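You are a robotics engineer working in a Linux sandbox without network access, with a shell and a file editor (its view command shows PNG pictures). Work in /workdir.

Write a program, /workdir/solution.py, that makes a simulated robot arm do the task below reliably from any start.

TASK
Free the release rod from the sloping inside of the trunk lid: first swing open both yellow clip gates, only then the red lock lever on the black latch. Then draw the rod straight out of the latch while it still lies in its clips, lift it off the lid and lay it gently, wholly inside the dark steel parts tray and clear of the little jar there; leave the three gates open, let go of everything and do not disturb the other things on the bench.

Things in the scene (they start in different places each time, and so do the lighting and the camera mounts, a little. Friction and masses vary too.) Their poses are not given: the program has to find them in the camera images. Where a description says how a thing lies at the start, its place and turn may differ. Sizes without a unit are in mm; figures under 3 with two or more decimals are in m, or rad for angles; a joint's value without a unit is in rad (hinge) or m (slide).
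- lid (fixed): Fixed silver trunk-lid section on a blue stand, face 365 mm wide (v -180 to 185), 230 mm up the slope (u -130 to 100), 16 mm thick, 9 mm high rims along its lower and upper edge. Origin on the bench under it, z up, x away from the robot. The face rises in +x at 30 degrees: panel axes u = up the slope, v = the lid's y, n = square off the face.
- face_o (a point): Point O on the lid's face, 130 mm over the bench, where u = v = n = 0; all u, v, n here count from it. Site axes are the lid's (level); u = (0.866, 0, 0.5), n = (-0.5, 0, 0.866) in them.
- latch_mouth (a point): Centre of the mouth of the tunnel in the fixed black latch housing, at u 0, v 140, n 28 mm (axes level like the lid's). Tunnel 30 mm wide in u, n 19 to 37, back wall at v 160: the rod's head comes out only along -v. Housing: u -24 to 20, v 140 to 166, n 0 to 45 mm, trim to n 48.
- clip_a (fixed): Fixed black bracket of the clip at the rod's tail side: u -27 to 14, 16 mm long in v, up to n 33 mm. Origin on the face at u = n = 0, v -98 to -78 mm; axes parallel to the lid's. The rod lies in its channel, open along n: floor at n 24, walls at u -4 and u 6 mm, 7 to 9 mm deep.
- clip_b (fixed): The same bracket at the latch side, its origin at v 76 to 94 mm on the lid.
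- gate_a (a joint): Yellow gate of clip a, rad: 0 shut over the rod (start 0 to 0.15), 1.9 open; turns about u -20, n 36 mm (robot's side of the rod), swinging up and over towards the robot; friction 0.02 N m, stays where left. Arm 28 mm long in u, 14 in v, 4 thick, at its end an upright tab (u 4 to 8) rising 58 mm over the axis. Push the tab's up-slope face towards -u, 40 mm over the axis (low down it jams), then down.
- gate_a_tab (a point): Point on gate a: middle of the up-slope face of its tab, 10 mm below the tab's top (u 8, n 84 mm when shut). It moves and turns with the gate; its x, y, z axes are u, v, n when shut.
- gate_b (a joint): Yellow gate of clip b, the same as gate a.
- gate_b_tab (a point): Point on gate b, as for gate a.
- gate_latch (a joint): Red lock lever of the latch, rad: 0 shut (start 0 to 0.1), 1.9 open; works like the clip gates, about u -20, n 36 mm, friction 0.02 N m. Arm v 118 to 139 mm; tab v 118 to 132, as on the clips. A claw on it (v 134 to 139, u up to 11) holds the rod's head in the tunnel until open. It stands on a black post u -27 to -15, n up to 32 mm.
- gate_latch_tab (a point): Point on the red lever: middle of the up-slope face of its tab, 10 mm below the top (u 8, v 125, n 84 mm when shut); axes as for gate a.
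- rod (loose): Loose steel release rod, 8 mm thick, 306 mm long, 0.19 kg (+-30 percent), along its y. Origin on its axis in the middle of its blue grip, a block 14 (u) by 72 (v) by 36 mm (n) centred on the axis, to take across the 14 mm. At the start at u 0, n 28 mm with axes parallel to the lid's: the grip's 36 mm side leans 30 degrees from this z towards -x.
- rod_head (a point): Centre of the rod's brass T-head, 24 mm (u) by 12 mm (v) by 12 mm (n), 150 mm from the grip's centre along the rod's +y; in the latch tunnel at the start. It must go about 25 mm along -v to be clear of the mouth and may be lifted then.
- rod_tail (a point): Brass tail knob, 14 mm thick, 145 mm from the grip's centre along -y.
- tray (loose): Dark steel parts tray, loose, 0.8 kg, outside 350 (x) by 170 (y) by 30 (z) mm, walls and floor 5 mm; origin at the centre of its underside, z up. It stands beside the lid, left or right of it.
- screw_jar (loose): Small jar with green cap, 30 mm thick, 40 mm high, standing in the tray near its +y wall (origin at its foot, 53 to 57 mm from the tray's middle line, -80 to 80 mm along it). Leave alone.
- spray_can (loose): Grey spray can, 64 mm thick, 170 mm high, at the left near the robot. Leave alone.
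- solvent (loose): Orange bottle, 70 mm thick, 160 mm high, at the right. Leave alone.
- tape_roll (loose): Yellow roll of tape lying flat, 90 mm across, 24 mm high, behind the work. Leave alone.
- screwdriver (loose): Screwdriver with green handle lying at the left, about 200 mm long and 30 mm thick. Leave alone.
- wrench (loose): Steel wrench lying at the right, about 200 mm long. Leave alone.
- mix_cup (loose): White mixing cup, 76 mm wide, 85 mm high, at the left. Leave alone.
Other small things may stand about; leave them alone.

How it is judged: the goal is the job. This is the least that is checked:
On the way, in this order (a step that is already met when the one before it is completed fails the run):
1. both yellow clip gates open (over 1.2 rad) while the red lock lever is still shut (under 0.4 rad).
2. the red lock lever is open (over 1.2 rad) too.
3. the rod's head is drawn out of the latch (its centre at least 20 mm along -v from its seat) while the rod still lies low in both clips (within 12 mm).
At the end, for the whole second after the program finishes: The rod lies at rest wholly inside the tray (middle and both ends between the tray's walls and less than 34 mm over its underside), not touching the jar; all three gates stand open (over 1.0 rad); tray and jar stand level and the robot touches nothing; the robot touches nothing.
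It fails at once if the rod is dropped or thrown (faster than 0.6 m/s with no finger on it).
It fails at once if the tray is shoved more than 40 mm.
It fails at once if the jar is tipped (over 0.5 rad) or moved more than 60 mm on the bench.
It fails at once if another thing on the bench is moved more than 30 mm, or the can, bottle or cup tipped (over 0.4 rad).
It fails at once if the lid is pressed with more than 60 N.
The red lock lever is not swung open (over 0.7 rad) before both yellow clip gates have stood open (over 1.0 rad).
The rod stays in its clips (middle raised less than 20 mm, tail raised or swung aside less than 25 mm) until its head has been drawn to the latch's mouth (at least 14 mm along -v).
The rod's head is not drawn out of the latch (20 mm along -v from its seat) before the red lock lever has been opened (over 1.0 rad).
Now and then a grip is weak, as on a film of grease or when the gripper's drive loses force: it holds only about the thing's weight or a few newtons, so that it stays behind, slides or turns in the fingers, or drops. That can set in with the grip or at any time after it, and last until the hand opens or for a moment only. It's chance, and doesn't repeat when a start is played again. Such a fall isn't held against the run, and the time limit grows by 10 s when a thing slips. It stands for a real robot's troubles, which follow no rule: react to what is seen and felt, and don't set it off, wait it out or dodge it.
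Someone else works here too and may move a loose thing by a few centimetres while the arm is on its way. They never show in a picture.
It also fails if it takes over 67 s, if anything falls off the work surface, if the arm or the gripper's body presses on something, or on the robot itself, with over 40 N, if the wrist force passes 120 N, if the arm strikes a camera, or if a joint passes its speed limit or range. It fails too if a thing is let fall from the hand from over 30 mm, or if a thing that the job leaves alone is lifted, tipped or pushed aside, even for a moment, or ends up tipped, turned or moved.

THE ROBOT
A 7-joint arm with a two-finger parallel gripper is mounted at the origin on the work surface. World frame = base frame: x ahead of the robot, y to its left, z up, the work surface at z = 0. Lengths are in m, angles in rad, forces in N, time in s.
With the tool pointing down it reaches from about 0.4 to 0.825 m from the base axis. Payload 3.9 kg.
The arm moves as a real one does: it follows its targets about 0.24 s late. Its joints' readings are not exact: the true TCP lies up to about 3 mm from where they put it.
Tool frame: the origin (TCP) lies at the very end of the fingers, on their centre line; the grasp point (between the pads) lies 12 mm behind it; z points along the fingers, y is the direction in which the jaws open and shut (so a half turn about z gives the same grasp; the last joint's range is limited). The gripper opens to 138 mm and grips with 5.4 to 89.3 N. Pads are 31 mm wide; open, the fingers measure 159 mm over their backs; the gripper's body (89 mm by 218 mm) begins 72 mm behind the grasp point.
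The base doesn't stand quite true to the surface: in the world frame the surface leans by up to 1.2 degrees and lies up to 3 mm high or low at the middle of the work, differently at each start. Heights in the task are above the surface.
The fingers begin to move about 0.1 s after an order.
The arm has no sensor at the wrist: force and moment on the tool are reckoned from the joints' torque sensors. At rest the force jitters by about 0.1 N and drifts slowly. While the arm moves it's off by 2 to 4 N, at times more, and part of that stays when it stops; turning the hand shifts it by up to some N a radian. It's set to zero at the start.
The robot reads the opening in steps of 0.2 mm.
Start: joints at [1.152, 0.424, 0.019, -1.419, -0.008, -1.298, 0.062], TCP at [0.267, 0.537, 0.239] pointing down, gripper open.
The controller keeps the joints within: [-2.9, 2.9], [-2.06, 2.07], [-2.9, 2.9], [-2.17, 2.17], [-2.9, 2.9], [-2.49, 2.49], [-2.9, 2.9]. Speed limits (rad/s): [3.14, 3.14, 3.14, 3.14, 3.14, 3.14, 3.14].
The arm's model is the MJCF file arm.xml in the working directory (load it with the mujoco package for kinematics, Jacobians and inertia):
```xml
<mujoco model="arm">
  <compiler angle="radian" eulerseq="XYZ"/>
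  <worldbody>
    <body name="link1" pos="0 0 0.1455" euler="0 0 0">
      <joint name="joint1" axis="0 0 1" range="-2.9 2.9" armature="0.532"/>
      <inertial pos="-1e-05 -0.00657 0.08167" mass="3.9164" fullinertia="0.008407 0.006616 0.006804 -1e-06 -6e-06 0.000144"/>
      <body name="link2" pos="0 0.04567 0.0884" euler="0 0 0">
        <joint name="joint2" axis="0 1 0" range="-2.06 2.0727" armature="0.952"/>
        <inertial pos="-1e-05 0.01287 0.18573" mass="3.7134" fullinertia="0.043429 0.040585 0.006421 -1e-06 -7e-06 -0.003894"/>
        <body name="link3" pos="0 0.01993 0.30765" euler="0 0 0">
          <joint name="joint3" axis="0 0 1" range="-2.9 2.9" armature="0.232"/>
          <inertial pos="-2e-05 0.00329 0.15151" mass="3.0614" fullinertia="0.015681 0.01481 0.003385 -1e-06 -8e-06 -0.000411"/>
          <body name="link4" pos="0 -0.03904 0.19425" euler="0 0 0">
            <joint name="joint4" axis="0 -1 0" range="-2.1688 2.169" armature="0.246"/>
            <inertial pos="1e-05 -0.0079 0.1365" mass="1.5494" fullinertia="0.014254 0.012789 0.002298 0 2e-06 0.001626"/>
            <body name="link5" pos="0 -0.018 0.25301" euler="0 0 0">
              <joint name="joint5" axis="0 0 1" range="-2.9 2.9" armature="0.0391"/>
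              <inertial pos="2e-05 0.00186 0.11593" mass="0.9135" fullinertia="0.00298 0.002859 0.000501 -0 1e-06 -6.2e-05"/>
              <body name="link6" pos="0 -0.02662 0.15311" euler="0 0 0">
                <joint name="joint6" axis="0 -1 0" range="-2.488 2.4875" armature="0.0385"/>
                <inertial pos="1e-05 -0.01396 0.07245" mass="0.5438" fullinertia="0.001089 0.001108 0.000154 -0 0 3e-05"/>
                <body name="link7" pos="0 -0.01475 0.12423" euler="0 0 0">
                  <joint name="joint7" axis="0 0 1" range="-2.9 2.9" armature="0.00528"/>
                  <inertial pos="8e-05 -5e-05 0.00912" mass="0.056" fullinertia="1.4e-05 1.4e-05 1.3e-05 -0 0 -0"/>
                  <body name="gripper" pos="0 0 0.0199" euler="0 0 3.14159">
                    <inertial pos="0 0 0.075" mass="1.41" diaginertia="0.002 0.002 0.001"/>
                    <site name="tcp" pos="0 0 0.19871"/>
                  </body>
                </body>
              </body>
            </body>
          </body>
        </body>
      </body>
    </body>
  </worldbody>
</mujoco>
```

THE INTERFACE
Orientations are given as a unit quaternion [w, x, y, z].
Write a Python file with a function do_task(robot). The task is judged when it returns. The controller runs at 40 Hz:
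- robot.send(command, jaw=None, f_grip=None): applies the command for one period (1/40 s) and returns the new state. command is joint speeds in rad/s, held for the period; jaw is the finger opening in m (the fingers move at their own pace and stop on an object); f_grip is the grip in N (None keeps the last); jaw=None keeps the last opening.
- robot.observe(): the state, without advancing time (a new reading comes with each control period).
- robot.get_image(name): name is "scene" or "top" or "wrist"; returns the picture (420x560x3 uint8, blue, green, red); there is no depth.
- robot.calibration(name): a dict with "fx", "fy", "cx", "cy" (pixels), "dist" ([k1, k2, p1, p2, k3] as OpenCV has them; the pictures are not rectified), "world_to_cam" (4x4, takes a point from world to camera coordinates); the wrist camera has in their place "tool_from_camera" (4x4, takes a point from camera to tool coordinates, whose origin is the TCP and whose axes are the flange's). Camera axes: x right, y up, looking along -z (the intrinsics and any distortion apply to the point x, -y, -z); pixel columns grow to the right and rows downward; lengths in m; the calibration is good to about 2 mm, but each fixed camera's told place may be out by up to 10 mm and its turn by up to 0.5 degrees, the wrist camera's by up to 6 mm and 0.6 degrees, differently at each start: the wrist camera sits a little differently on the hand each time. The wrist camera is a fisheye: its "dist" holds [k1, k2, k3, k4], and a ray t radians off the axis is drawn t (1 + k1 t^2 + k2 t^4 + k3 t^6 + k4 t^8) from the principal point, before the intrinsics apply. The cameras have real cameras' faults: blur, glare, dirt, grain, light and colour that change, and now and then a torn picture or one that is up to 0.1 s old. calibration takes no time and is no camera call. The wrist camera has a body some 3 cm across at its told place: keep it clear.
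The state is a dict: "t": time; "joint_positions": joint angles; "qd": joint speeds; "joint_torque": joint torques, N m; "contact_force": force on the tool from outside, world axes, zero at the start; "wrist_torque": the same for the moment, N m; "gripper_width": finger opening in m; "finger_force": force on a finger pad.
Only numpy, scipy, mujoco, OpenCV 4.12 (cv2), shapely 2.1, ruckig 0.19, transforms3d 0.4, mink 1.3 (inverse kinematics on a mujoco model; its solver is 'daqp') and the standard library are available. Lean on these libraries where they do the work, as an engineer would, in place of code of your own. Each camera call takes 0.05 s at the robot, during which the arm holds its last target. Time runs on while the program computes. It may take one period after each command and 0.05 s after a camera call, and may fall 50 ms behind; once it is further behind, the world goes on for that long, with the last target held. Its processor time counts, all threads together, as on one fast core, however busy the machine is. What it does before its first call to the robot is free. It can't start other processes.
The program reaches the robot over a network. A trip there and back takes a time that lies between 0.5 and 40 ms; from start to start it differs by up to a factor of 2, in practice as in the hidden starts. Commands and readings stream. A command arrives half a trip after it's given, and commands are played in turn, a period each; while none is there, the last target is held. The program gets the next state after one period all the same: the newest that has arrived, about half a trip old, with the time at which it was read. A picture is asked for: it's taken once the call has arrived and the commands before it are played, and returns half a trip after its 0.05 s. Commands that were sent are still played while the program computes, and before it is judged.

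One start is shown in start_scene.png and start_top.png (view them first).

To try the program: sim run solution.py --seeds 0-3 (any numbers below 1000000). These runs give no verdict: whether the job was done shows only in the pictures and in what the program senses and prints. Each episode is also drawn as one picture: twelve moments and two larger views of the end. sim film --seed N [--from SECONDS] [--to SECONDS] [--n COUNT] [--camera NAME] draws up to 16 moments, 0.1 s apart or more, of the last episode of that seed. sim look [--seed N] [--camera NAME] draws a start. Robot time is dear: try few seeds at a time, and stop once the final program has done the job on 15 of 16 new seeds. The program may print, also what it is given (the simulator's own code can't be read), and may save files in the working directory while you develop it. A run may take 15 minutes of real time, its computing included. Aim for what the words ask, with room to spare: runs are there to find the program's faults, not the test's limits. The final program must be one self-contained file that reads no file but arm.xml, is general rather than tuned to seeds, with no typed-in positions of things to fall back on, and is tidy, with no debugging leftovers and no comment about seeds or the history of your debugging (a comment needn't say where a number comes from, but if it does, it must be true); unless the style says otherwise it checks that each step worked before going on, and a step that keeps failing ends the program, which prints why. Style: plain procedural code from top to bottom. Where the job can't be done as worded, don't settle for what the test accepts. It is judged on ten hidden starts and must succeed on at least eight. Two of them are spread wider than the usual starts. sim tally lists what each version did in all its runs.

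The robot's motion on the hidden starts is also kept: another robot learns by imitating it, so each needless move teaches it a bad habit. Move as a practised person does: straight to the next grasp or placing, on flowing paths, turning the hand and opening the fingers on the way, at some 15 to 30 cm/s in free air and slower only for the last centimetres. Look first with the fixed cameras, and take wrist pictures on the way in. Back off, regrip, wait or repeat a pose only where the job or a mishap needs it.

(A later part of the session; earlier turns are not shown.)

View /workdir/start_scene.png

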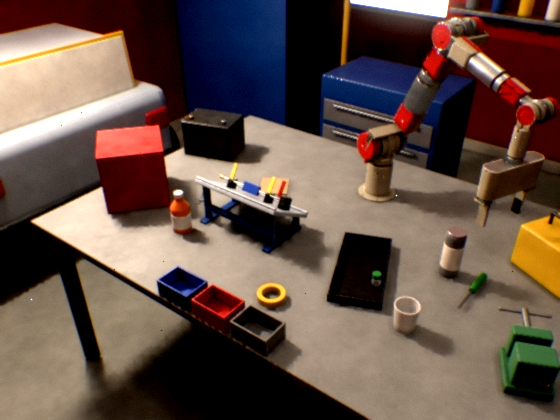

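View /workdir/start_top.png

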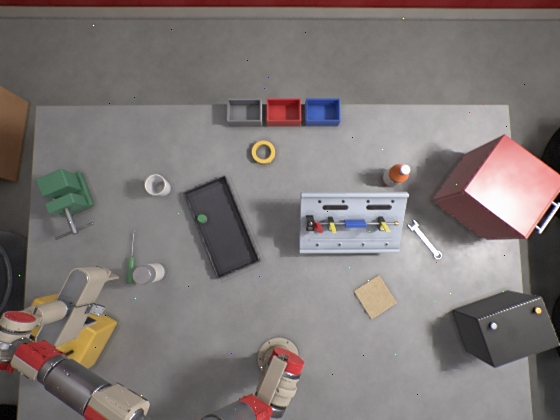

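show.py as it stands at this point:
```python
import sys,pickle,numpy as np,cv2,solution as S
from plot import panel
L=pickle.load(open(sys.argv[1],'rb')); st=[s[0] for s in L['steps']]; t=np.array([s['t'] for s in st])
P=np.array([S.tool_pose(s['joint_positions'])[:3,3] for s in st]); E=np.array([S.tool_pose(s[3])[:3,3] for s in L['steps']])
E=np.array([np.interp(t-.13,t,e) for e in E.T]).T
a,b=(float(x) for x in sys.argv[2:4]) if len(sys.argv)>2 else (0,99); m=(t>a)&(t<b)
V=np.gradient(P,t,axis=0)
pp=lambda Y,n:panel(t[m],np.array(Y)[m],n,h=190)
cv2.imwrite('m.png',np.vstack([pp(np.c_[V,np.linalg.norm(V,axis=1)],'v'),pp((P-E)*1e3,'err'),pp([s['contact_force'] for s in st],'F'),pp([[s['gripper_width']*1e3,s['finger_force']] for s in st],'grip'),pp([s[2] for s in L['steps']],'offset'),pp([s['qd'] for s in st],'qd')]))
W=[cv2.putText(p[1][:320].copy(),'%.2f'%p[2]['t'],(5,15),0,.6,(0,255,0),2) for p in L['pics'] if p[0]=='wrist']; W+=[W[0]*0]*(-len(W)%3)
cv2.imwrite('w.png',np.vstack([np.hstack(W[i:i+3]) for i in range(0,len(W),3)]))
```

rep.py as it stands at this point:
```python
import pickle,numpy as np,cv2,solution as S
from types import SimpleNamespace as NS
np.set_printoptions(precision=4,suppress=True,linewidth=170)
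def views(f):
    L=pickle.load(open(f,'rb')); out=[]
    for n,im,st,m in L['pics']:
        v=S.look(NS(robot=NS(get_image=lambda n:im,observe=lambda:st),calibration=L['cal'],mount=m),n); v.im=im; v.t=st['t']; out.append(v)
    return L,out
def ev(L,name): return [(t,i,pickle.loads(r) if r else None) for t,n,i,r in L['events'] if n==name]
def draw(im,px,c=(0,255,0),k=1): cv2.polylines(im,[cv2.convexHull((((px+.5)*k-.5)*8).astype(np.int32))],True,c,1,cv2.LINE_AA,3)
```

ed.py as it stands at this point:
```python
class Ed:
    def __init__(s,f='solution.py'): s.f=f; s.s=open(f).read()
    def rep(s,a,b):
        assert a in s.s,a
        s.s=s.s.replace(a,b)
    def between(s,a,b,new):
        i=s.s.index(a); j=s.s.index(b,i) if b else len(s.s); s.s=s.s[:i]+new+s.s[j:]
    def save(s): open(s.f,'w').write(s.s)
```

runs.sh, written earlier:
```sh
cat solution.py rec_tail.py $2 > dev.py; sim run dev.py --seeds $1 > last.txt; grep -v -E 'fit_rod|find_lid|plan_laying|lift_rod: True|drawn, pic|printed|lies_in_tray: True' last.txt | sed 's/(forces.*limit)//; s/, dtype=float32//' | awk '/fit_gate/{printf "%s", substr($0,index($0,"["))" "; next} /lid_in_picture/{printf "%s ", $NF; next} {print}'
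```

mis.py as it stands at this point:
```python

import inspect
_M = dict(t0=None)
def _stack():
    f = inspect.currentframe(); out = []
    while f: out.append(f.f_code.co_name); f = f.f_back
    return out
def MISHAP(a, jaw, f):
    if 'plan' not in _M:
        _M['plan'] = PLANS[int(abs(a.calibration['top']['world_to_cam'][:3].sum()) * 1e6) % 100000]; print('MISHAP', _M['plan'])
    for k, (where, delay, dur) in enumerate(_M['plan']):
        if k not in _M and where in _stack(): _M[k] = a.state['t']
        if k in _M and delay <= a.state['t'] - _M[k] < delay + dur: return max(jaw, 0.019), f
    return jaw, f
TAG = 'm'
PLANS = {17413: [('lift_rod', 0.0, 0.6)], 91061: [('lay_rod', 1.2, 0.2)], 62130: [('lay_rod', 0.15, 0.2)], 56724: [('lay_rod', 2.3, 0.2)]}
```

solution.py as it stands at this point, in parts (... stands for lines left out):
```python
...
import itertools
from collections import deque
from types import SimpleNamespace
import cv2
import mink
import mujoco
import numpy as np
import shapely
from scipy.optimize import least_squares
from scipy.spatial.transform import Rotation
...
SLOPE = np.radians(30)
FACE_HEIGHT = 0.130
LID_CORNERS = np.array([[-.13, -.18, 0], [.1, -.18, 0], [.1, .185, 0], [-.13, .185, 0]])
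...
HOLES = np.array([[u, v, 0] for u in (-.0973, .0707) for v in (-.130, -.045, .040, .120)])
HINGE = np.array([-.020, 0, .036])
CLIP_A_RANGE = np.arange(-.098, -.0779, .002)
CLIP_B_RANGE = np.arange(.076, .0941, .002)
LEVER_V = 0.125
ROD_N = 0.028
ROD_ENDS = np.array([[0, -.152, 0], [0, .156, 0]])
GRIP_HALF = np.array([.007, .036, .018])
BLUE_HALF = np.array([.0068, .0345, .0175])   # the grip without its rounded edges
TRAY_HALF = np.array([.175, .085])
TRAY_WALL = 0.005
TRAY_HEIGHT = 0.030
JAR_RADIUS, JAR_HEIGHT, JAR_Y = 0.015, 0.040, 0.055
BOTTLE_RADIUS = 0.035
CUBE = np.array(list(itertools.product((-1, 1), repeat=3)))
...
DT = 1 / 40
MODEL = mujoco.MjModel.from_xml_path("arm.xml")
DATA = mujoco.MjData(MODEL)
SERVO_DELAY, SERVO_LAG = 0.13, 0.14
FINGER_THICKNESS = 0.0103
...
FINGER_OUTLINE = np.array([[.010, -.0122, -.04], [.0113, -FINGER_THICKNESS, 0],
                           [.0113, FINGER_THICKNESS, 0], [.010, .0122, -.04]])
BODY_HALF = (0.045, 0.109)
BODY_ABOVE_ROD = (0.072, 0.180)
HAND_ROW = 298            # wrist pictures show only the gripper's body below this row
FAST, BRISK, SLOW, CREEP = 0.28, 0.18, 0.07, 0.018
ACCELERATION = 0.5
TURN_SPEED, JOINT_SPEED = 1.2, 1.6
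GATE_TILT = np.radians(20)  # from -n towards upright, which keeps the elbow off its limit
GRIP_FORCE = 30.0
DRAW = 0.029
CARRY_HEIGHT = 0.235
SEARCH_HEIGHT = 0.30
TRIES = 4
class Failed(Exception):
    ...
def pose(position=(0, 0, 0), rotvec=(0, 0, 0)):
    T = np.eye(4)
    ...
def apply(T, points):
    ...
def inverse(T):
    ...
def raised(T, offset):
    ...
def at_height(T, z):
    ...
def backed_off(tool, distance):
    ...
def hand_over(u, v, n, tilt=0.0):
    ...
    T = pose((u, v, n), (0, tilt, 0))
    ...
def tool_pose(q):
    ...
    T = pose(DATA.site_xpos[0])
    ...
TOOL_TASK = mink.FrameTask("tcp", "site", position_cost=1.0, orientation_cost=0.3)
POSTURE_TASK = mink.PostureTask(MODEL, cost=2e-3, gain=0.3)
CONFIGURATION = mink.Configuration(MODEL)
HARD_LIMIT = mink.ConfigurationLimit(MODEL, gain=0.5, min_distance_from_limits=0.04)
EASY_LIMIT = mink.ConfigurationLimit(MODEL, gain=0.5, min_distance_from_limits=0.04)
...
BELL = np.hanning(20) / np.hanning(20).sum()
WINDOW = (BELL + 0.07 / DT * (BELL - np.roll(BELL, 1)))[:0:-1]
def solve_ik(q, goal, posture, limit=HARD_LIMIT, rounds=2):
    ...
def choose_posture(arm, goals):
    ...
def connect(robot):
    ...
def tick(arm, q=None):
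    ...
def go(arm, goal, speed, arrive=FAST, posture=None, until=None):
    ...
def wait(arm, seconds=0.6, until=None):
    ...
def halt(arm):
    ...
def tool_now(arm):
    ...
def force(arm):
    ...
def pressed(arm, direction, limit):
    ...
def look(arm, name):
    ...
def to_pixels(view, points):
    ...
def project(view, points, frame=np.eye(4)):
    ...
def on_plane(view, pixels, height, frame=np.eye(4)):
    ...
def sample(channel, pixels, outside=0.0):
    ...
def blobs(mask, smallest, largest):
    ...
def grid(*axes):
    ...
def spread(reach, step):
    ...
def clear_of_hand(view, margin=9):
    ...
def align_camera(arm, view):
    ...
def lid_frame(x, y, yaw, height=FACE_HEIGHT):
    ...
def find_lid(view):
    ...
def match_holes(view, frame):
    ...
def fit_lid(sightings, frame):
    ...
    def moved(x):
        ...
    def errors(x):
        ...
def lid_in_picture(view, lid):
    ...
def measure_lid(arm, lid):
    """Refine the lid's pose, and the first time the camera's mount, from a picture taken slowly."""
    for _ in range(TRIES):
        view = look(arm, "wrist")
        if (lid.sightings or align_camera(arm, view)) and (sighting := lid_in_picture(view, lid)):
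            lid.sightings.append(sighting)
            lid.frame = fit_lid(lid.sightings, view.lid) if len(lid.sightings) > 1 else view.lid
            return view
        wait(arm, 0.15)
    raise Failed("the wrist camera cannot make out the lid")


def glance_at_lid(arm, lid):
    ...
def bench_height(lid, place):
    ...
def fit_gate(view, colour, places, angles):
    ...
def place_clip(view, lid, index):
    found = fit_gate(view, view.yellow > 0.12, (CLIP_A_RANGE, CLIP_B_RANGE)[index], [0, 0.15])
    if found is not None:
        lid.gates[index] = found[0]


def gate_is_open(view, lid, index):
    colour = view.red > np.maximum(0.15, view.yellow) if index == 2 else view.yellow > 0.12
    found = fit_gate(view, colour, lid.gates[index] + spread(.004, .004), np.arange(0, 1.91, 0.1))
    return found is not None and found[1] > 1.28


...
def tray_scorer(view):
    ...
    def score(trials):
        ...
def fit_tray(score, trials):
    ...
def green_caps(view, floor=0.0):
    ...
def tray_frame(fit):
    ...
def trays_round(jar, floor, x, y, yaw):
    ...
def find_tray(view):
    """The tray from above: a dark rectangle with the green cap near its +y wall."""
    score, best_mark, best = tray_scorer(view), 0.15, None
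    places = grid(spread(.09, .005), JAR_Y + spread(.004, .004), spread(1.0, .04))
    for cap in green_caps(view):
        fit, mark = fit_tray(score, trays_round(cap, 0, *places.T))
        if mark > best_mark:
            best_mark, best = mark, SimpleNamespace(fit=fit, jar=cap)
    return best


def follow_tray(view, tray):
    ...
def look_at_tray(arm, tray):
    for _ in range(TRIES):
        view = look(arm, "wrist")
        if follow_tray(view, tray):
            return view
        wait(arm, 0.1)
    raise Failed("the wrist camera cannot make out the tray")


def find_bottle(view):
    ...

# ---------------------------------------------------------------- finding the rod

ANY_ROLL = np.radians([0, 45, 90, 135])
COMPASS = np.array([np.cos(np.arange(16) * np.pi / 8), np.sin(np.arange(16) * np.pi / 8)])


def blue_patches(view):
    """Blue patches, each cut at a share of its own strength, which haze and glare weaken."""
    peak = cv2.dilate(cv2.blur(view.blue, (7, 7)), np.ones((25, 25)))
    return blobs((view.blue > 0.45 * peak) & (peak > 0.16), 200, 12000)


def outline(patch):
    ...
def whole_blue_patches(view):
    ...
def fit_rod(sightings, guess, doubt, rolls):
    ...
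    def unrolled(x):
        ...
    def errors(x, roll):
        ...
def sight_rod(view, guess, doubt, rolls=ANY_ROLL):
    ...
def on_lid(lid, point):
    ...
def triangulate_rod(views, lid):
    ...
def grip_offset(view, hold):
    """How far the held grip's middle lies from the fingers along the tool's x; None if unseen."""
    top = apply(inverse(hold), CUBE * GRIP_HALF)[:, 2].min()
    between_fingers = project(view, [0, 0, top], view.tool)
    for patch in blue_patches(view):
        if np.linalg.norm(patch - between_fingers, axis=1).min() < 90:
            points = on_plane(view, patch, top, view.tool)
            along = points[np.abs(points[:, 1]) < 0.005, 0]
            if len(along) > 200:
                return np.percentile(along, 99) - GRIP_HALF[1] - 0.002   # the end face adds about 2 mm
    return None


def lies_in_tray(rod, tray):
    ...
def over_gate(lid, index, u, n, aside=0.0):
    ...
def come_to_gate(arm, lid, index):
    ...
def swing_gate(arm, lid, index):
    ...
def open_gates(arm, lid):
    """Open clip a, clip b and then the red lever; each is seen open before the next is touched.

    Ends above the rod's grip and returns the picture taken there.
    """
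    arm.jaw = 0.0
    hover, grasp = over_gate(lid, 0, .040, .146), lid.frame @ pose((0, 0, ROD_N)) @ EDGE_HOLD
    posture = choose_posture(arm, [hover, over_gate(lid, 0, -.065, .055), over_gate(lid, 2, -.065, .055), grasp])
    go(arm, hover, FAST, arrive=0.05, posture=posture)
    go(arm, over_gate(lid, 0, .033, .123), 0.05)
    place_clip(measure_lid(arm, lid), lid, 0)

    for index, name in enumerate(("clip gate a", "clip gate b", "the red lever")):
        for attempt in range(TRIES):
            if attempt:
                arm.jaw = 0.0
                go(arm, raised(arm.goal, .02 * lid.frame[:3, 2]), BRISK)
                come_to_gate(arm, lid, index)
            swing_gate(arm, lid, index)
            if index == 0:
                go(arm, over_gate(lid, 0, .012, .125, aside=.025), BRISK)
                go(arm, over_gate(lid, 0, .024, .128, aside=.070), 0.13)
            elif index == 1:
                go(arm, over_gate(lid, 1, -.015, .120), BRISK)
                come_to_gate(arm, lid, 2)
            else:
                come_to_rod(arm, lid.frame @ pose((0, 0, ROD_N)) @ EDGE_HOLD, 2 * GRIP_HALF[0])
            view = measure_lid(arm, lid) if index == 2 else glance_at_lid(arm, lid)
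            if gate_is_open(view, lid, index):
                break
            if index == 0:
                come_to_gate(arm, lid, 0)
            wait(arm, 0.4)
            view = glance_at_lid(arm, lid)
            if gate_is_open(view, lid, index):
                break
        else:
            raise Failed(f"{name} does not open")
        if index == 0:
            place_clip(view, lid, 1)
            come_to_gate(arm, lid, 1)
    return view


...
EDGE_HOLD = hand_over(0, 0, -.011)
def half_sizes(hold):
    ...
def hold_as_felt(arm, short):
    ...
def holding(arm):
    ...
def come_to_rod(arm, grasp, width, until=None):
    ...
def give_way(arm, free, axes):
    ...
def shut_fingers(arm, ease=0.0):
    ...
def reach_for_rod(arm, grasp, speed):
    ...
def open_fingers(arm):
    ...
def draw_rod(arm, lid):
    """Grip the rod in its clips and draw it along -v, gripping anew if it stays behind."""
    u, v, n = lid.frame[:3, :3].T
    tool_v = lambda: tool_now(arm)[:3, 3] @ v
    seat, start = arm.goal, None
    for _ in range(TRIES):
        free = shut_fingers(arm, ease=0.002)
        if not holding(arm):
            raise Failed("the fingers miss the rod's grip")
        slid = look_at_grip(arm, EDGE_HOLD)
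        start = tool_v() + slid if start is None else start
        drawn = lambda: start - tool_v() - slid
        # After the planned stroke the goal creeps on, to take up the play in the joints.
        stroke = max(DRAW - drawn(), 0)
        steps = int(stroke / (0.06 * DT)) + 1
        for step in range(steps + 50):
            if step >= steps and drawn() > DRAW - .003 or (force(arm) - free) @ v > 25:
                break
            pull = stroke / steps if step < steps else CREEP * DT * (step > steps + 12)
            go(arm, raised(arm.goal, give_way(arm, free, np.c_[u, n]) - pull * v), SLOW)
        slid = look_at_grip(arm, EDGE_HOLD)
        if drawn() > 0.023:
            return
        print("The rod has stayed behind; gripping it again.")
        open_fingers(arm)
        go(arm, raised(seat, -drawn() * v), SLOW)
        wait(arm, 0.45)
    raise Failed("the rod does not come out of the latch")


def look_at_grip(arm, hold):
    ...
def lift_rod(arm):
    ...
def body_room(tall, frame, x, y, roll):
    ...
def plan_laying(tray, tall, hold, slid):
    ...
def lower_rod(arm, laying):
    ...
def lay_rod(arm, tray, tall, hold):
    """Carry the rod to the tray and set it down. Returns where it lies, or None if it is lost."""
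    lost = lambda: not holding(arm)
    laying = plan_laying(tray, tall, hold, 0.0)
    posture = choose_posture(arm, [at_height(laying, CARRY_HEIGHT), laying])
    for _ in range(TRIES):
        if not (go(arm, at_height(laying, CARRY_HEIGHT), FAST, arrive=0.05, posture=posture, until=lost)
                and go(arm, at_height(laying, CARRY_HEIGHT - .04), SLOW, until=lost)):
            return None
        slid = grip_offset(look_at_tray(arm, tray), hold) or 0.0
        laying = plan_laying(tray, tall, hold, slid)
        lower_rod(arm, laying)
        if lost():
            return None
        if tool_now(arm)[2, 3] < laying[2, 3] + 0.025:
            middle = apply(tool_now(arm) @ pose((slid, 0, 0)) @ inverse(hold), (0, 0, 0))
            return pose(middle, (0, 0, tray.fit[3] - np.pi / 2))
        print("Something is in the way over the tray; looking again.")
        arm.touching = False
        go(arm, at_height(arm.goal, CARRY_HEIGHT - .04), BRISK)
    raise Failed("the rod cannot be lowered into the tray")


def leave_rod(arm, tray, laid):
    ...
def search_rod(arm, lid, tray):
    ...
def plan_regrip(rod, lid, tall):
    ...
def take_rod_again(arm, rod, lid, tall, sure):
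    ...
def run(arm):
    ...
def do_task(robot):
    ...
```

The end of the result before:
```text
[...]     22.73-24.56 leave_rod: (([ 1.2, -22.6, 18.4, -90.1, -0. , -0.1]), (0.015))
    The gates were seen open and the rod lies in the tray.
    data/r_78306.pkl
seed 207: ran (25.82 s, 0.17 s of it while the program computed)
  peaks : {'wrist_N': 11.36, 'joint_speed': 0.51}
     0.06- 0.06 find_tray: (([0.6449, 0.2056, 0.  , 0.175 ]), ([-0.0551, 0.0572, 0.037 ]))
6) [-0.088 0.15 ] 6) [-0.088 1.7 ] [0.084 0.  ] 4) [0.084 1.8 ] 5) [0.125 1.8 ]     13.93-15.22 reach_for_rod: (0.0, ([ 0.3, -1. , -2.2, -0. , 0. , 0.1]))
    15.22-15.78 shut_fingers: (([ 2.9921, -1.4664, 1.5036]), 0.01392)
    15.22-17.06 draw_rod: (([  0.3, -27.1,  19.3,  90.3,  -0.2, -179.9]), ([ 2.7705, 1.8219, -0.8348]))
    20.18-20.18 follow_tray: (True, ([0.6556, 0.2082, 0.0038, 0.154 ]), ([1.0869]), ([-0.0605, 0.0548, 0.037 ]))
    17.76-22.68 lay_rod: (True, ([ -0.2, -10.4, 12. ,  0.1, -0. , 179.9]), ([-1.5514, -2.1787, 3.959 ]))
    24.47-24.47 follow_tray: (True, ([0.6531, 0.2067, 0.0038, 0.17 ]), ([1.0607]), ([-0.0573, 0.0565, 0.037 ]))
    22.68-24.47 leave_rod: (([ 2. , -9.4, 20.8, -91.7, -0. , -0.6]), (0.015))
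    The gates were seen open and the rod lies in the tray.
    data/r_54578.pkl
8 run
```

```bash
cd /workdir; python show.py data/r_67132.pkl; sim film --seed 202 --from 4.4 --to 24 --n 16 --camera wrist; cat > t4.py <<'E'
from rep import *
import glob,copy
rng=np.random.default_rng(0); errs={k:[] for k in ('both','tray','jar')}
for f in sorted(glob.glob('data/r_?????.pkl')):
    L,V=views(f); ft=ev(L,'follow_tray')
    if not ft: continue
    ff=np.array([(s[0]['t'],s[0]['finger_force']) for s in L['steps']]); t0=ev(L,'shut_fingers')[0][0]+.2; t1=ev(L,'lay_rod')[0][0]
    v=V[ft[0][1]]; tray=S.find_tray(V[0]); tray.fit[2]=ev(L,'plan_laying')[0][2][2,3]-.012; S.follow_tray(v,tray)
    print(f[7:12],ff[(ff[:,0]>t0)&(ff[:,0]<t1),1].min().round(1),end='; ')
    for kind in errs:
        for _ in range(4):
            a=rng.uniform(0,6.28); d=rng.uniform(.02,.05)*np.array([np.cos(a),np.sin(a),0]); e=rng.normal(0,.008,3)*[1,1,0]; p=copy.deepcopy(tray); loc=S.apply(S.inverse(S.tray_frame(p.fit)),p.jar)
            if kind!='jar': p.fit=p.fit+np.r_[d,rng.uniform(-.15,.15)]
            if kind=='both': p.jar=S.apply(S.tray_frame(p.fit),loc)
            if kind=='jar': p.jar=p.jar+d
            p.fit[:3]+=e; p.jar=p.jar+e
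            ok=S.follow_tray(v,p); errs[kind].append((np.linalg.norm((p.fit-tray.fit)[:2])*1e3,abs(p.fit[3]-tray.fit[3]),ok))
for k,e in errs.items(): e=np.array(e); print('\n',k,len(e),np.sort(e[:,0])[-6:].round(1),np.sort(e[:,1])[-4:].round(3),e[:,2].all())
E
python t4.py
```

View /workdir/m.png

```text
picture: /workdir/pics/part_2_202.png
03502 29.9; 14536 29.9; 17413 30.0; 30677 29.7; 42481 30.0; 54348 30.0; 54578 30.0; 55963 30.0; 56724 30.0; 57111 29.8; 60469 30.0; 62130 16.9; 67132 30.0; 67693 30.0; 68102 29.9; 73965 30.0; 78306 29.9; 91061 29.9; 92477 29.9; 98797 29.7; 
 both 80 [1.  1.  1.  1.  1.1 1.2] [0.033 0.034 0.037 0.037] True

 tray 80 [1.5 2.  2.2 4.2 6.6 7.3] [0.04  0.042 0.056 0.059] True

 jar 80 [ 1.6  1.7  1.7  4.6  7.5 10.6] [0.039 0.042 0.051 0.057] True
```

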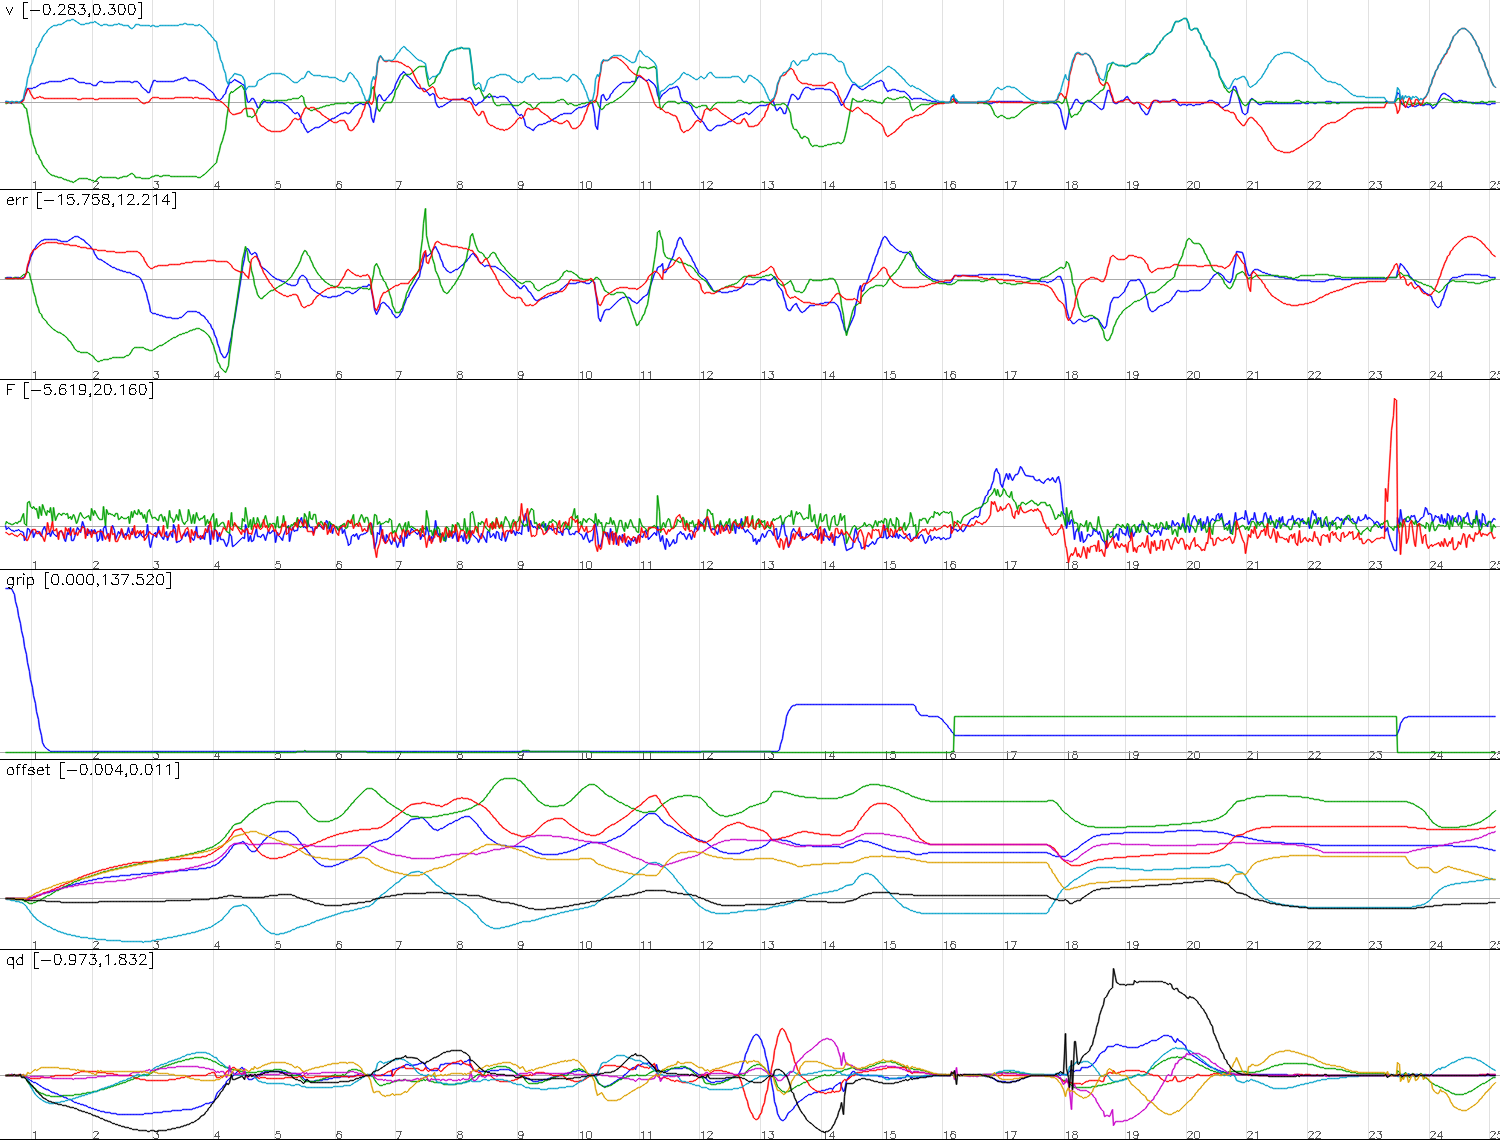

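```bash
cd /workdir; python - <<'E'
import pickle,numpy as np
L=pickle.load(open('data/r_62130.pkl','rb'))
print([(round(s[0]['t'],2),round(s[0]['finger_force'],1),s[0]['gripper_width']) for s in L['steps'] if 14.8<s[0]['t']<22 and abs(s[0]['finger_force']-30)>1])
E
sed -n 1,135p solution.py
```

View /workdir/pics/part_2_202.png

```text
[(14.82, 2.9, 0.0168), (16.29, 25.2, 0.01392), (16.32, 19.4, 0.01392), (16.34, 17.7, 0.01392), (16.37, 17.2, 0.01392), (16.39, 17.0, 0.01392), (16.42, 16.9, 0.01392), (21.98, 0.0, 0.01416)]
"""Free the release rod from the trunk lid and lay it in the parts tray.

Poses are 4x4 matrices. The lid's frame has its origin at O and the axes u, v, n.
The rod's frame has y along the rod, x across the grip's 14 mm and z along its 36 mm.
"""
import itertools
from collections import deque
from types import SimpleNamespace

import cv2
import mink
import mujoco
import numpy as np
import shapely
from scipy.optimize import least_squares
from scipy.spatial.transform import Rotation

cv2.setNumThreads(1)

# ---------------------------------------------------------------- the things (m, rad)

SLOPE = np.radians(30)
FACE_HEIGHT = 0.130
LID_CORNERS = np.array([[-.13, -.18, 0], [.1, -.18, 0], [.1, .185, 0], [-.13, .185, 0]])
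# The bolt holes in the lid's face, measured from wrist pictures.
HOLES = np.array([[u, v, 0] for u in (-.0973, .0707) for v in (-.130, -.045, .040, .120)])
HINGE = np.array([-.020, 0, .036])
CLIP_A_RANGE = np.arange(-.098, -.0779, .002)
CLIP_B_RANGE = np.arange(.076, .0941, .002)
LEVER_V = 0.125
ROD_N = 0.028
ROD_ENDS = np.array([[0, -.152, 0], [0, .156, 0]])
GRIP_HALF = np.array([.007, .036, .018])
BLUE_HALF = np.array([.0068, .0345, .0175])   # the grip without its rounded edges
TRAY_HALF = np.array([.175, .085])
TRAY_WALL = 0.005
TRAY_HEIGHT = 0.030
JAR_RADIUS, JAR_HEIGHT, JAR_Y = 0.015, 0.040, 0.055
BOTTLE_RADIUS = 0.035
CUBE = np.array(list(itertools.product((-1, 1), repeat=3)))

# ---------------------------------------------------------------- the robot

DT = 1 / 40
MODEL = mujoco.MjModel.from_xml_path("arm.xml")
DATA = mujoco.MjData(MODEL)
SERVO_DELAY, SERVO_LAG = 0.13, 0.14
FINGER_THICKNESS = 0.0103
# Outline of the shut fingertips on the camera's side, measured from wrist pictures.
FINGER_OUTLINE = np.array([[.010, -.0122, -.04], [.0113, -FINGER_THICKNESS, 0],
                           [.0113, FINGER_THICKNESS, 0], [.010, .0122, -.04]])
BODY_HALF = (0.045, 0.109)
BODY_ABOVE_ROD = (0.072, 0.180)
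HAND_ROW = 298            # wrist pictures show only the gripper's body below this row

FAST, BRISK, SLOW, CREEP = 0.28, 0.18, 0.07, 0.018
ACCELERATION = 0.5
TURN_SPEED, JOINT_SPEED = 1.2, 1.6
GATE_TILT = np.radians(20)  # from -n towards upright, which keeps the elbow off its limit
GRIP_FORCE = 30.0
DRAW = 0.029
CARRY_HEIGHT = 0.235
SEARCH_HEIGHT = 0.30
TRIES = 4


class Failed(Exception):
    """A step kept failing; the message says why."""


# ---------------------------------------------------------------- poses

def pose(position=(0, 0, 0), rotvec=(0, 0, 0)):
    T = np.eye(4)
    T[:3, :3] = cv2.Rodrigues(np.array(rotvec, float))[0]
    T[:3, 3] = position
    return T


def apply(T, points):
    return np.asarray(points) @ T[:3, :3].T + T[:3, 3]


def inverse(T):
    return np.linalg.inv(T)


def raised(T, offset):
    """The pose T moved by a world offset."""
    return pose(offset) @ T


def at_height(T, z):
    return raised(T, (0, 0, z - T[2, 3]))


def backed_off(tool, distance):
    return tool @ pose((0, 0, -distance))


def hand_over(u, v, n, tilt=0.0):
    """Tool pose in the lid's or the rod's frame: pointing along -n, jaws along u."""
    T = pose((u, v, n), (0, tilt, 0))
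    T[:3, :3] = T[:3, :3] @ [[0, 1, 0], [1, 0, 0], [0, 0, -1]]
    return T


def tool_pose(q):
    DATA.qpos[:] = q
    mujoco.mj_kinematics(MODEL, DATA)
    T = pose(DATA.site_xpos[0])
    T[:3, :3] = DATA.site_xmat[0].reshape(3, 3)
    return T


# ---------------------------------------------------------------- motion

TOOL_TASK = mink.FrameTask("tcp", "site", position_cost=1.0, orientation_cost=0.3)
POSTURE_TASK = mink.PostureTask(MODEL, cost=2e-3, gain=0.3)
CONFIGURATION = mink.Configuration(MODEL)
HARD_LIMIT = mink.ConfigurationLimit(MODEL, gain=0.5, min_distance_from_limits=0.04)
EASY_LIMIT = mink.ConfigurationLimit(MODEL, gain=0.5, min_distance_from_limits=0.04)
EASY_LIMIT.lower[:] = MODEL.jnt_range[:, 0] + [.5, .5, .5, .13, .5, .5, .5]
EASY_LIMIT.upper[:] = MODEL.jnt_range[:, 1] - [.5, .5, .5, .13, .5, .5, .5]

# Joint goals pass through a bell-shaped window, which rounds every corner of the path.
# The lead term cancels most of the servo's own lag.
BELL = np.hanning(20) / np.hanning(20).sum()
WINDOW = (BELL + 0.07 / DT * (BELL - np.roll(BELL, 1)))[:0:-1]


def solve_ik(q, goal, posture, limit=HARD_LIMIT, rounds=2):
    CONFIGURATION.update(q)
    TOOL_TASK.set_target(mink.SE3.from_matrix(goal))
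    POSTURE_TASK.set_target(posture)
```

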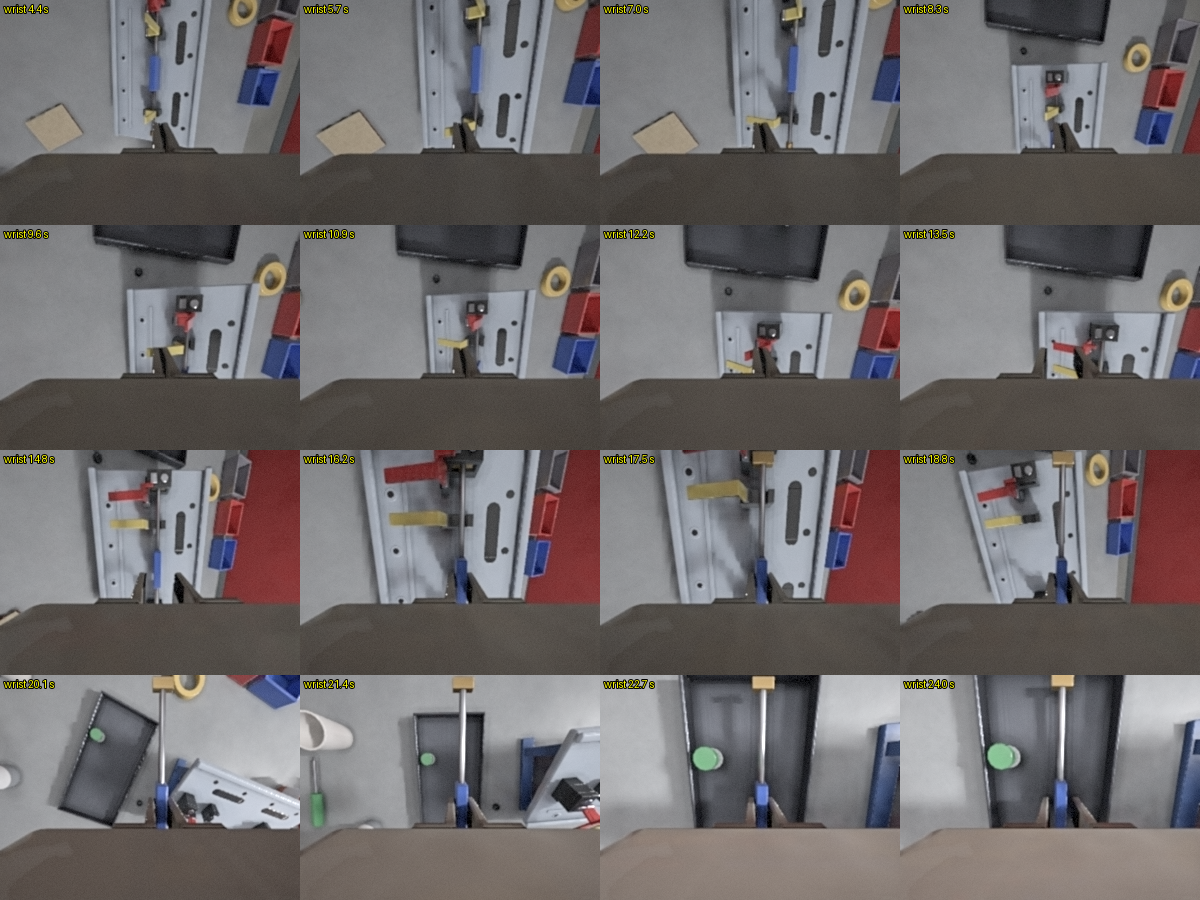

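```bash
cd /workdir; python - <<'E'
from ed import Ed
e=Ed(); rep,between=e.rep,e.between
rep("            else:\n                come_to_rod(arm, lid.frame","            else:\n                go(arm, over_gate(lid, 2, -.034, .116, aside=-.035), BRISK)\n                come_to_rod(arm, lid.frame")
rep('''        if drawn() > 0.023:
            return
        print("The rod has stayed behind; gripping it again.")''','''        if drawn() > 0.023 and arm.state["finger_force"] > GRIP_FORCE / 3:
            return
        print("The rod has stayed behind or the grip is weak; gripping it again.")''')
rep("    for _ in range(TRIES):\n        if not (go(arm, at_height(laying, CARRY_HEIGHT)","    # A rod that has slid down in the fingers lands early too, so a second early landing is believed.\n    for early in (0.025, 0.04):\n        if not (go(arm, at_height(laying, CARRY_HEIGHT)")
rep("laying[2, 3] + 0.025","laying[2, 3] + early")
rep("SLOW, CREEP = 0.28, 0.18, 0.07, 0.018","SLOW, CREEP = 0.28, 0.18, 0.07, 0.016")
rep("spread(.09, .005), JAR_Y","spread(.09, .006), JAR_Y")
e.save()
E
cat > t5.py <<'E'
from rep import *
import glob,collections
rng=np.random.default_rng(0)
def deg(im,k):
    f=im.astype(np.float32)
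    if k=='haze': f=f*.5+70
    if k=='noise': f=f*.7+rng.normal(0,9,f.shape)
    if k=='blur': f=cv2.GaussianBlur(f,(0,0),2)
    if k=='dark': f=f*.35+rng.normal(0,2,f.shape)
    if k=='bright': f=np.minimum(f*1.5,175)
    return f.clip(0,255).astype('uint8')
bad=collections.defaultdict(list); n=0
for f in sorted(glob.glob('data/r_?????.pkl')):
    L=pickle.load(open(f,'rb')); ft=ev(L,'follow_tray')
    if not ft or len(L['pics'])!=9: continue
    n+=1; ref=None
    for k in ('none','haze','noise','blur','dark','bright'):
        A=NS(calibration=L['cal'],mount=np.array(L['cal']['wrist']['tool_from_camera']))
        def V(i):
            nm,im,st,m=L['pics'][i]; A.robot=NS(get_image=lambda n:deg(im,k if i else 'none'),observe=lambda:st); return S.look(A,nm)
        v=V(0); lid=S.find_lid(v); tray=S.find_tray(v) if ref is None else NS(**ref['tray']); r={'tray':dict(fit=tray.fit.copy(),jar=tray.jar.copy())}
        def B(x): bad[k,x].append(f[7:12])
        v=V(1)
        if not S.align_camera(A,v): B('align')
        r['m']=A.mount[:2,3]
        if not S.lid_in_picture(v,lid): B('holes1'); continue
        lid.frame=v.lid; r['lid']=v.lid[:3,3]; S.place_clip(v,lid,0)
        for i in (2,3,4):
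            v=V(i); s=S.lid_in_picture(v,lid)
            if i==4 and not s: B('holes4')
            if i==2: S.place_clip(v,lid,1)
            if not S.gate_is_open(v,lid,i-2): B(f'gate{i-2}')
        r['g']=np.array(lid.gates)
        g=[S.grip_offset(V(i),S.EDGE_HOLD) for i in (5,6,7)]
        if None in g[:2]: B('grip none')
        elif abs(g[0]-g[1])>.003: B('grip diff')
        if g[2] is not None and abs(g[2])>.007: B('grip tray')
        tray.fit=tray.fit.copy(); tray.fit[2]=S.bench_height(lid,tray.fit[:2])
        if not S.follow_tray(V(7),tray): B('tray')
        r['t']=tray.fit[:2]
        if ref is None: ref=r
        for key,tol in (('m',.002),('lid',.004),('g',.005),('t',.006)):
            if np.abs(r[key]-ref[key]).max()>tol: B('off '+key)
print(n)
for k,v in sorted(bad.items()): print(k,len(v),v)
E
python t5.py
```

```text
19
('bright', 'align') 1 ['98797']
('bright', 'gate0') 2 ['54348', '98797']
('bright', 'gate1') 3 ['54348', '92477', '98797']
('bright', 'gate2') 1 ['98797']
('bright', 'grip diff') 2 ['17413', '57111']
('bright', 'grip none') 1 ['73965']
('bright', 'grip tray') 2 ['17413', '60469']
('bright', 'off m') 1 ['98797']
('dark', 'grip diff') 1 ['57111']
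('haze', 'grip none') 3 ['54348', '57111', '92477']
```

```bash
cd /workdir; python - <<'E'
from ed import Ed
e=Ed(); rep,between=e.rep,e.between
rep("def blue_patches(view):","def blue_patches(view, faintest=0.16):"); rep("(peak > 0.16)","(peak > faintest)")
rep("    for patch in blue_patches(view):\n        if np.linalg.norm(patch - between_fingers","    for patch in blue_patches(view) + blue_patches(view, faintest=0.07):\n        if np.linalg.norm(patch - between_fingers")
rep("view.yellow > 0.12, (CLIP","view.yellow > 0.09, (CLIP"); rep("np.maximum(0.15, view.yellow) if index == 2 else view.yellow > 0.12","np.maximum(0.12, view.yellow) if index == 2 else view.yellow > 0.09")
e.save()
E
python t5.py
sed -i '/^PLANS/d' mis.py; cat >> mis.py <<'E'
PLANS = {54348: [('lay_rod', 1.0, 0.2)], 55963: [('lay_rod', 1.0, 0.06)], 67132: [('draw_rod', 0.75, 0.8), ('lay_rod', 1.6, 0.2)], 68102: [('lower_rod', 0.4, 0.04)]}
E
sed -i 's/max(jaw, 0.019)/max(jaw, 0.019 if dur > .1 else .0155)/' mis.py; bash runs.sh 200-203 mis.py
```

```text
19
('bright', 'align') 1 ['98797']
('bright', 'gate0') 2 ['54348', '98797']
('bright', 'gate1') 2 ['92477', '98797']
('bright', 'gate2') 1 ['98797']
('bright', 'grip diff') 2 ['17413', '57111']
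('bright', 'grip none') 1 ['73965']
('bright', 'grip tray') 2 ['17413', '60469']
('bright', 'off m') 1 ['98797']
('dark', 'grip diff') 1 ['57111']
('haze', 'grip diff') 1 ['54348']
seed 200: ran (33.67 s, 0.1 s of it while the program computed)
  peaks : {'wrist_N': 6.33, 'joint_speed': 0.53}
     0.07- 0.07 find_tray: (([ 0.6063, 0.1083, 0.  , -0.132 ]), ([0.0012, 0.058 , 0.037 ]))
    MISHAP [('lay_rod', 1.0, 0.2)]
6) [-0.09 0.15] 6) [-0.09 1.7 ]      6.98- 6.98 fit_gate: None 4) [0.094 1.7 ] 5) [0.125 1.7 ]     14.14-15.42 reach_for_rod: (0.0, ([ 2.3, 0.1, -1.8, -0.2, 0.2, 0. ]))
    15.42-15.97 shut_fingers: (([ 1.9485, -0.0862, -0.7635]), 0.01392)
    15.42-16.98 draw_rod: (([ 1.1, -27.7, 19.4, 90. ,  0.1, 180. ]), ([ 6.1847, 1.6994, -0.866 ]))
    17.68-19.12 lay_rod: (False, ([  4.8, -175. , 235. ,  47.4,  -0.5, 156.2]), ([ 0.4867, -2.3362, -1.5984]))
    Stopped: the rod has fallen and cannot be found.
    data/r_54348m.pkl
seed 201: ran (26.37 s, 0.16 s of it while the program computed)
  peaks : {'wrist_N': 23.22, 'joint_speed': 0.71}
     0.07- 0.07 find_tray: (([0.5931, 0.3078, 0.  , 0.101 ]), ([-0.0409, 0.0587, 0.037 ]))
    MISHAP [('lay_rod', 1.0, 0.06)]
6) [-0.086 0.  ] 6) [-0.09 1.9 ] [0.076 0.  ] None) [0.076 1.9 ] 5) [0.125 1.9 ]     14.21-15.51 reach_for_rod: (0.0, ([-1. , 0.8, -2.8, 0.1, -0.1, -0.1]))
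    15.51-16.06 shut_fingers: (([ 2.5174, -0.2771, 2.854 ]), 0.01392)
    15.51-17.77 draw_rod: (([  0.4, -31.4,  18.1,  90.1,  -0.5, -179.9]), ([6.365 , 5.5398, 8.8578]))
    21.62-21.62 follow_tray: (True, ([ 0.5931, 0.3046, -0.0038, 0.086 ]), ([1.1411]), ([-0.0484, 0.0557, 0.037 ]))
    18.54-23.27 lay_rod: (True, ([ -8.1, -15.2,  33.8,  0. ,  0. , -180. ]), ([-0.3158, 2.8102, 5.4536]))
    25.02-25.02 follow_tray: (True, ([ 0.5913, 0.3046, -0.0038, 0.095 ]), ([1.1999]), ([-0.0453, 0.0558, 0.037 ]))
    23.27-25.02 leave_rod: (([ 0.4, -16.3, 30.4, -91.5, -0. , -0.9]), (0.015))
    The gates were seen open and the rod lies in the tray.
    data/r_55963m.pkl
seed 202: ran (26.37 s, 0.37 s of it while the program computed)
  peaks : {'wrist_N': 5.47, 'joint_speed': 0.58}
     0.07- 0.07 find_tray: (([ 0.4953, 0.1854, 0.  , -0.034 ]), ([0.0706, 0.0567, 0.037 ]))
    MISHAP [('draw_rod', 0.75, 0.8), ('lay_rod', 1.6, 0.2)]
6) [-0.092 0.  ] 6) [-0.092 1.8 ] [0.08 0. ] None) [0.08 1.8 ] 5) [0.125 1.9 ]     14.41-15.71 reach_for_rod: (0.0, ([-0.1, 0.1, -2.2, 0. , 0. , -0. ]))
    15.71-16.26 shut_fingers: (([ 0.6892, -0.5256, 1.5073]), 0.01392)
    The rod has stayed behind or the grip is weak; gripping it again.
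    18.12-18.75 shut_fingers: (([-0.3108, -1.9146, -1.265 ]), 0.01392)
    15.71-18.96 draw_rod: (([ 0.4, -30.5, 17.4, 89.9,  0.1, 179.9]), ([-2.6245, -0.4341, -1.1164]))
    19.71-21.76 lay_rod: (False, ([ 2.3, -83.4, 241.2, 17.5, -1. , 174.7]), ([ 1.179 , -0.4516, -0.9088]))
    21.76-24.44 search_rod: (([513.4, 40.7,  7.9, 104. ,  0. ,  1.1]), (0.037324869739647104), (0.6704573839653521))
    24.44-24.44 lies_in_tray: False
    The rod is not in the tray yet; taking it again.
    Stopped: the rod has fallen where the hand has no room to take it.
    data/r_67132m.pkl
seed 203: ran (25.97 s, 0.12 s of it while the program computed)
  peaks : {'wrist_N': 14.32, 'joint_speed': 0.6}
     0.06- 0.06 find_tray: (([0.4492, 0.2756, 0.  , 0.366 ]), ([0.0357, 0.0571, 0.037 ]))
    MISHAP [('lower_rod', 0.4, 0.04)]
6) [-0.094 0.15 ] 6) [-0.094 1.9 ] [0.088 0.  ] 4) [0.092 1.9 ] 5) [0.125 1.9 ]     14.11-15.38 reach_for_rod: (0.0, ([-1.7, -0.1, -3. , 0.4, -0. , -0.1]))
    15.38-15.91 shut_fingers: (([-1.7796, 0.0405, 1.7192]), 0.01392)
    15.38-17.05 draw_rod: (([ 0.6, -27.9, 19.5, 90. , -0.1, 179.9]), ([5.5593, 1.1711, 0.3264]))
    20.62-20.62 follow_tray: (True, ([0.4507, 0.2601, 0.0028, 0.379 ]), ([0.8653]), ([0.0386, 0.0565, 0.037 ]))
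    17.77-22.84 lay_rod: (True, ([ -1.6, -16.3, 17.5,  0.1, -0.1, 179.9]), ([-3.7139, 0.9709, 4.5009]))
    24.61-24.61 follow_tray: (True, ([0.4477, 0.2569, 0.0028, 0.385 ]), ([0.9057]), ([0.0405, 0.0569, 0.037 ]))
    22.84-24.61 leave_rod: (([ 1.6, -15.4, 13.1, -91. , -0. , -0.6]), (0.015))
    The gates were seen open and the rod lies in the tray.
    data/r_68102m.pkl
4 run
```

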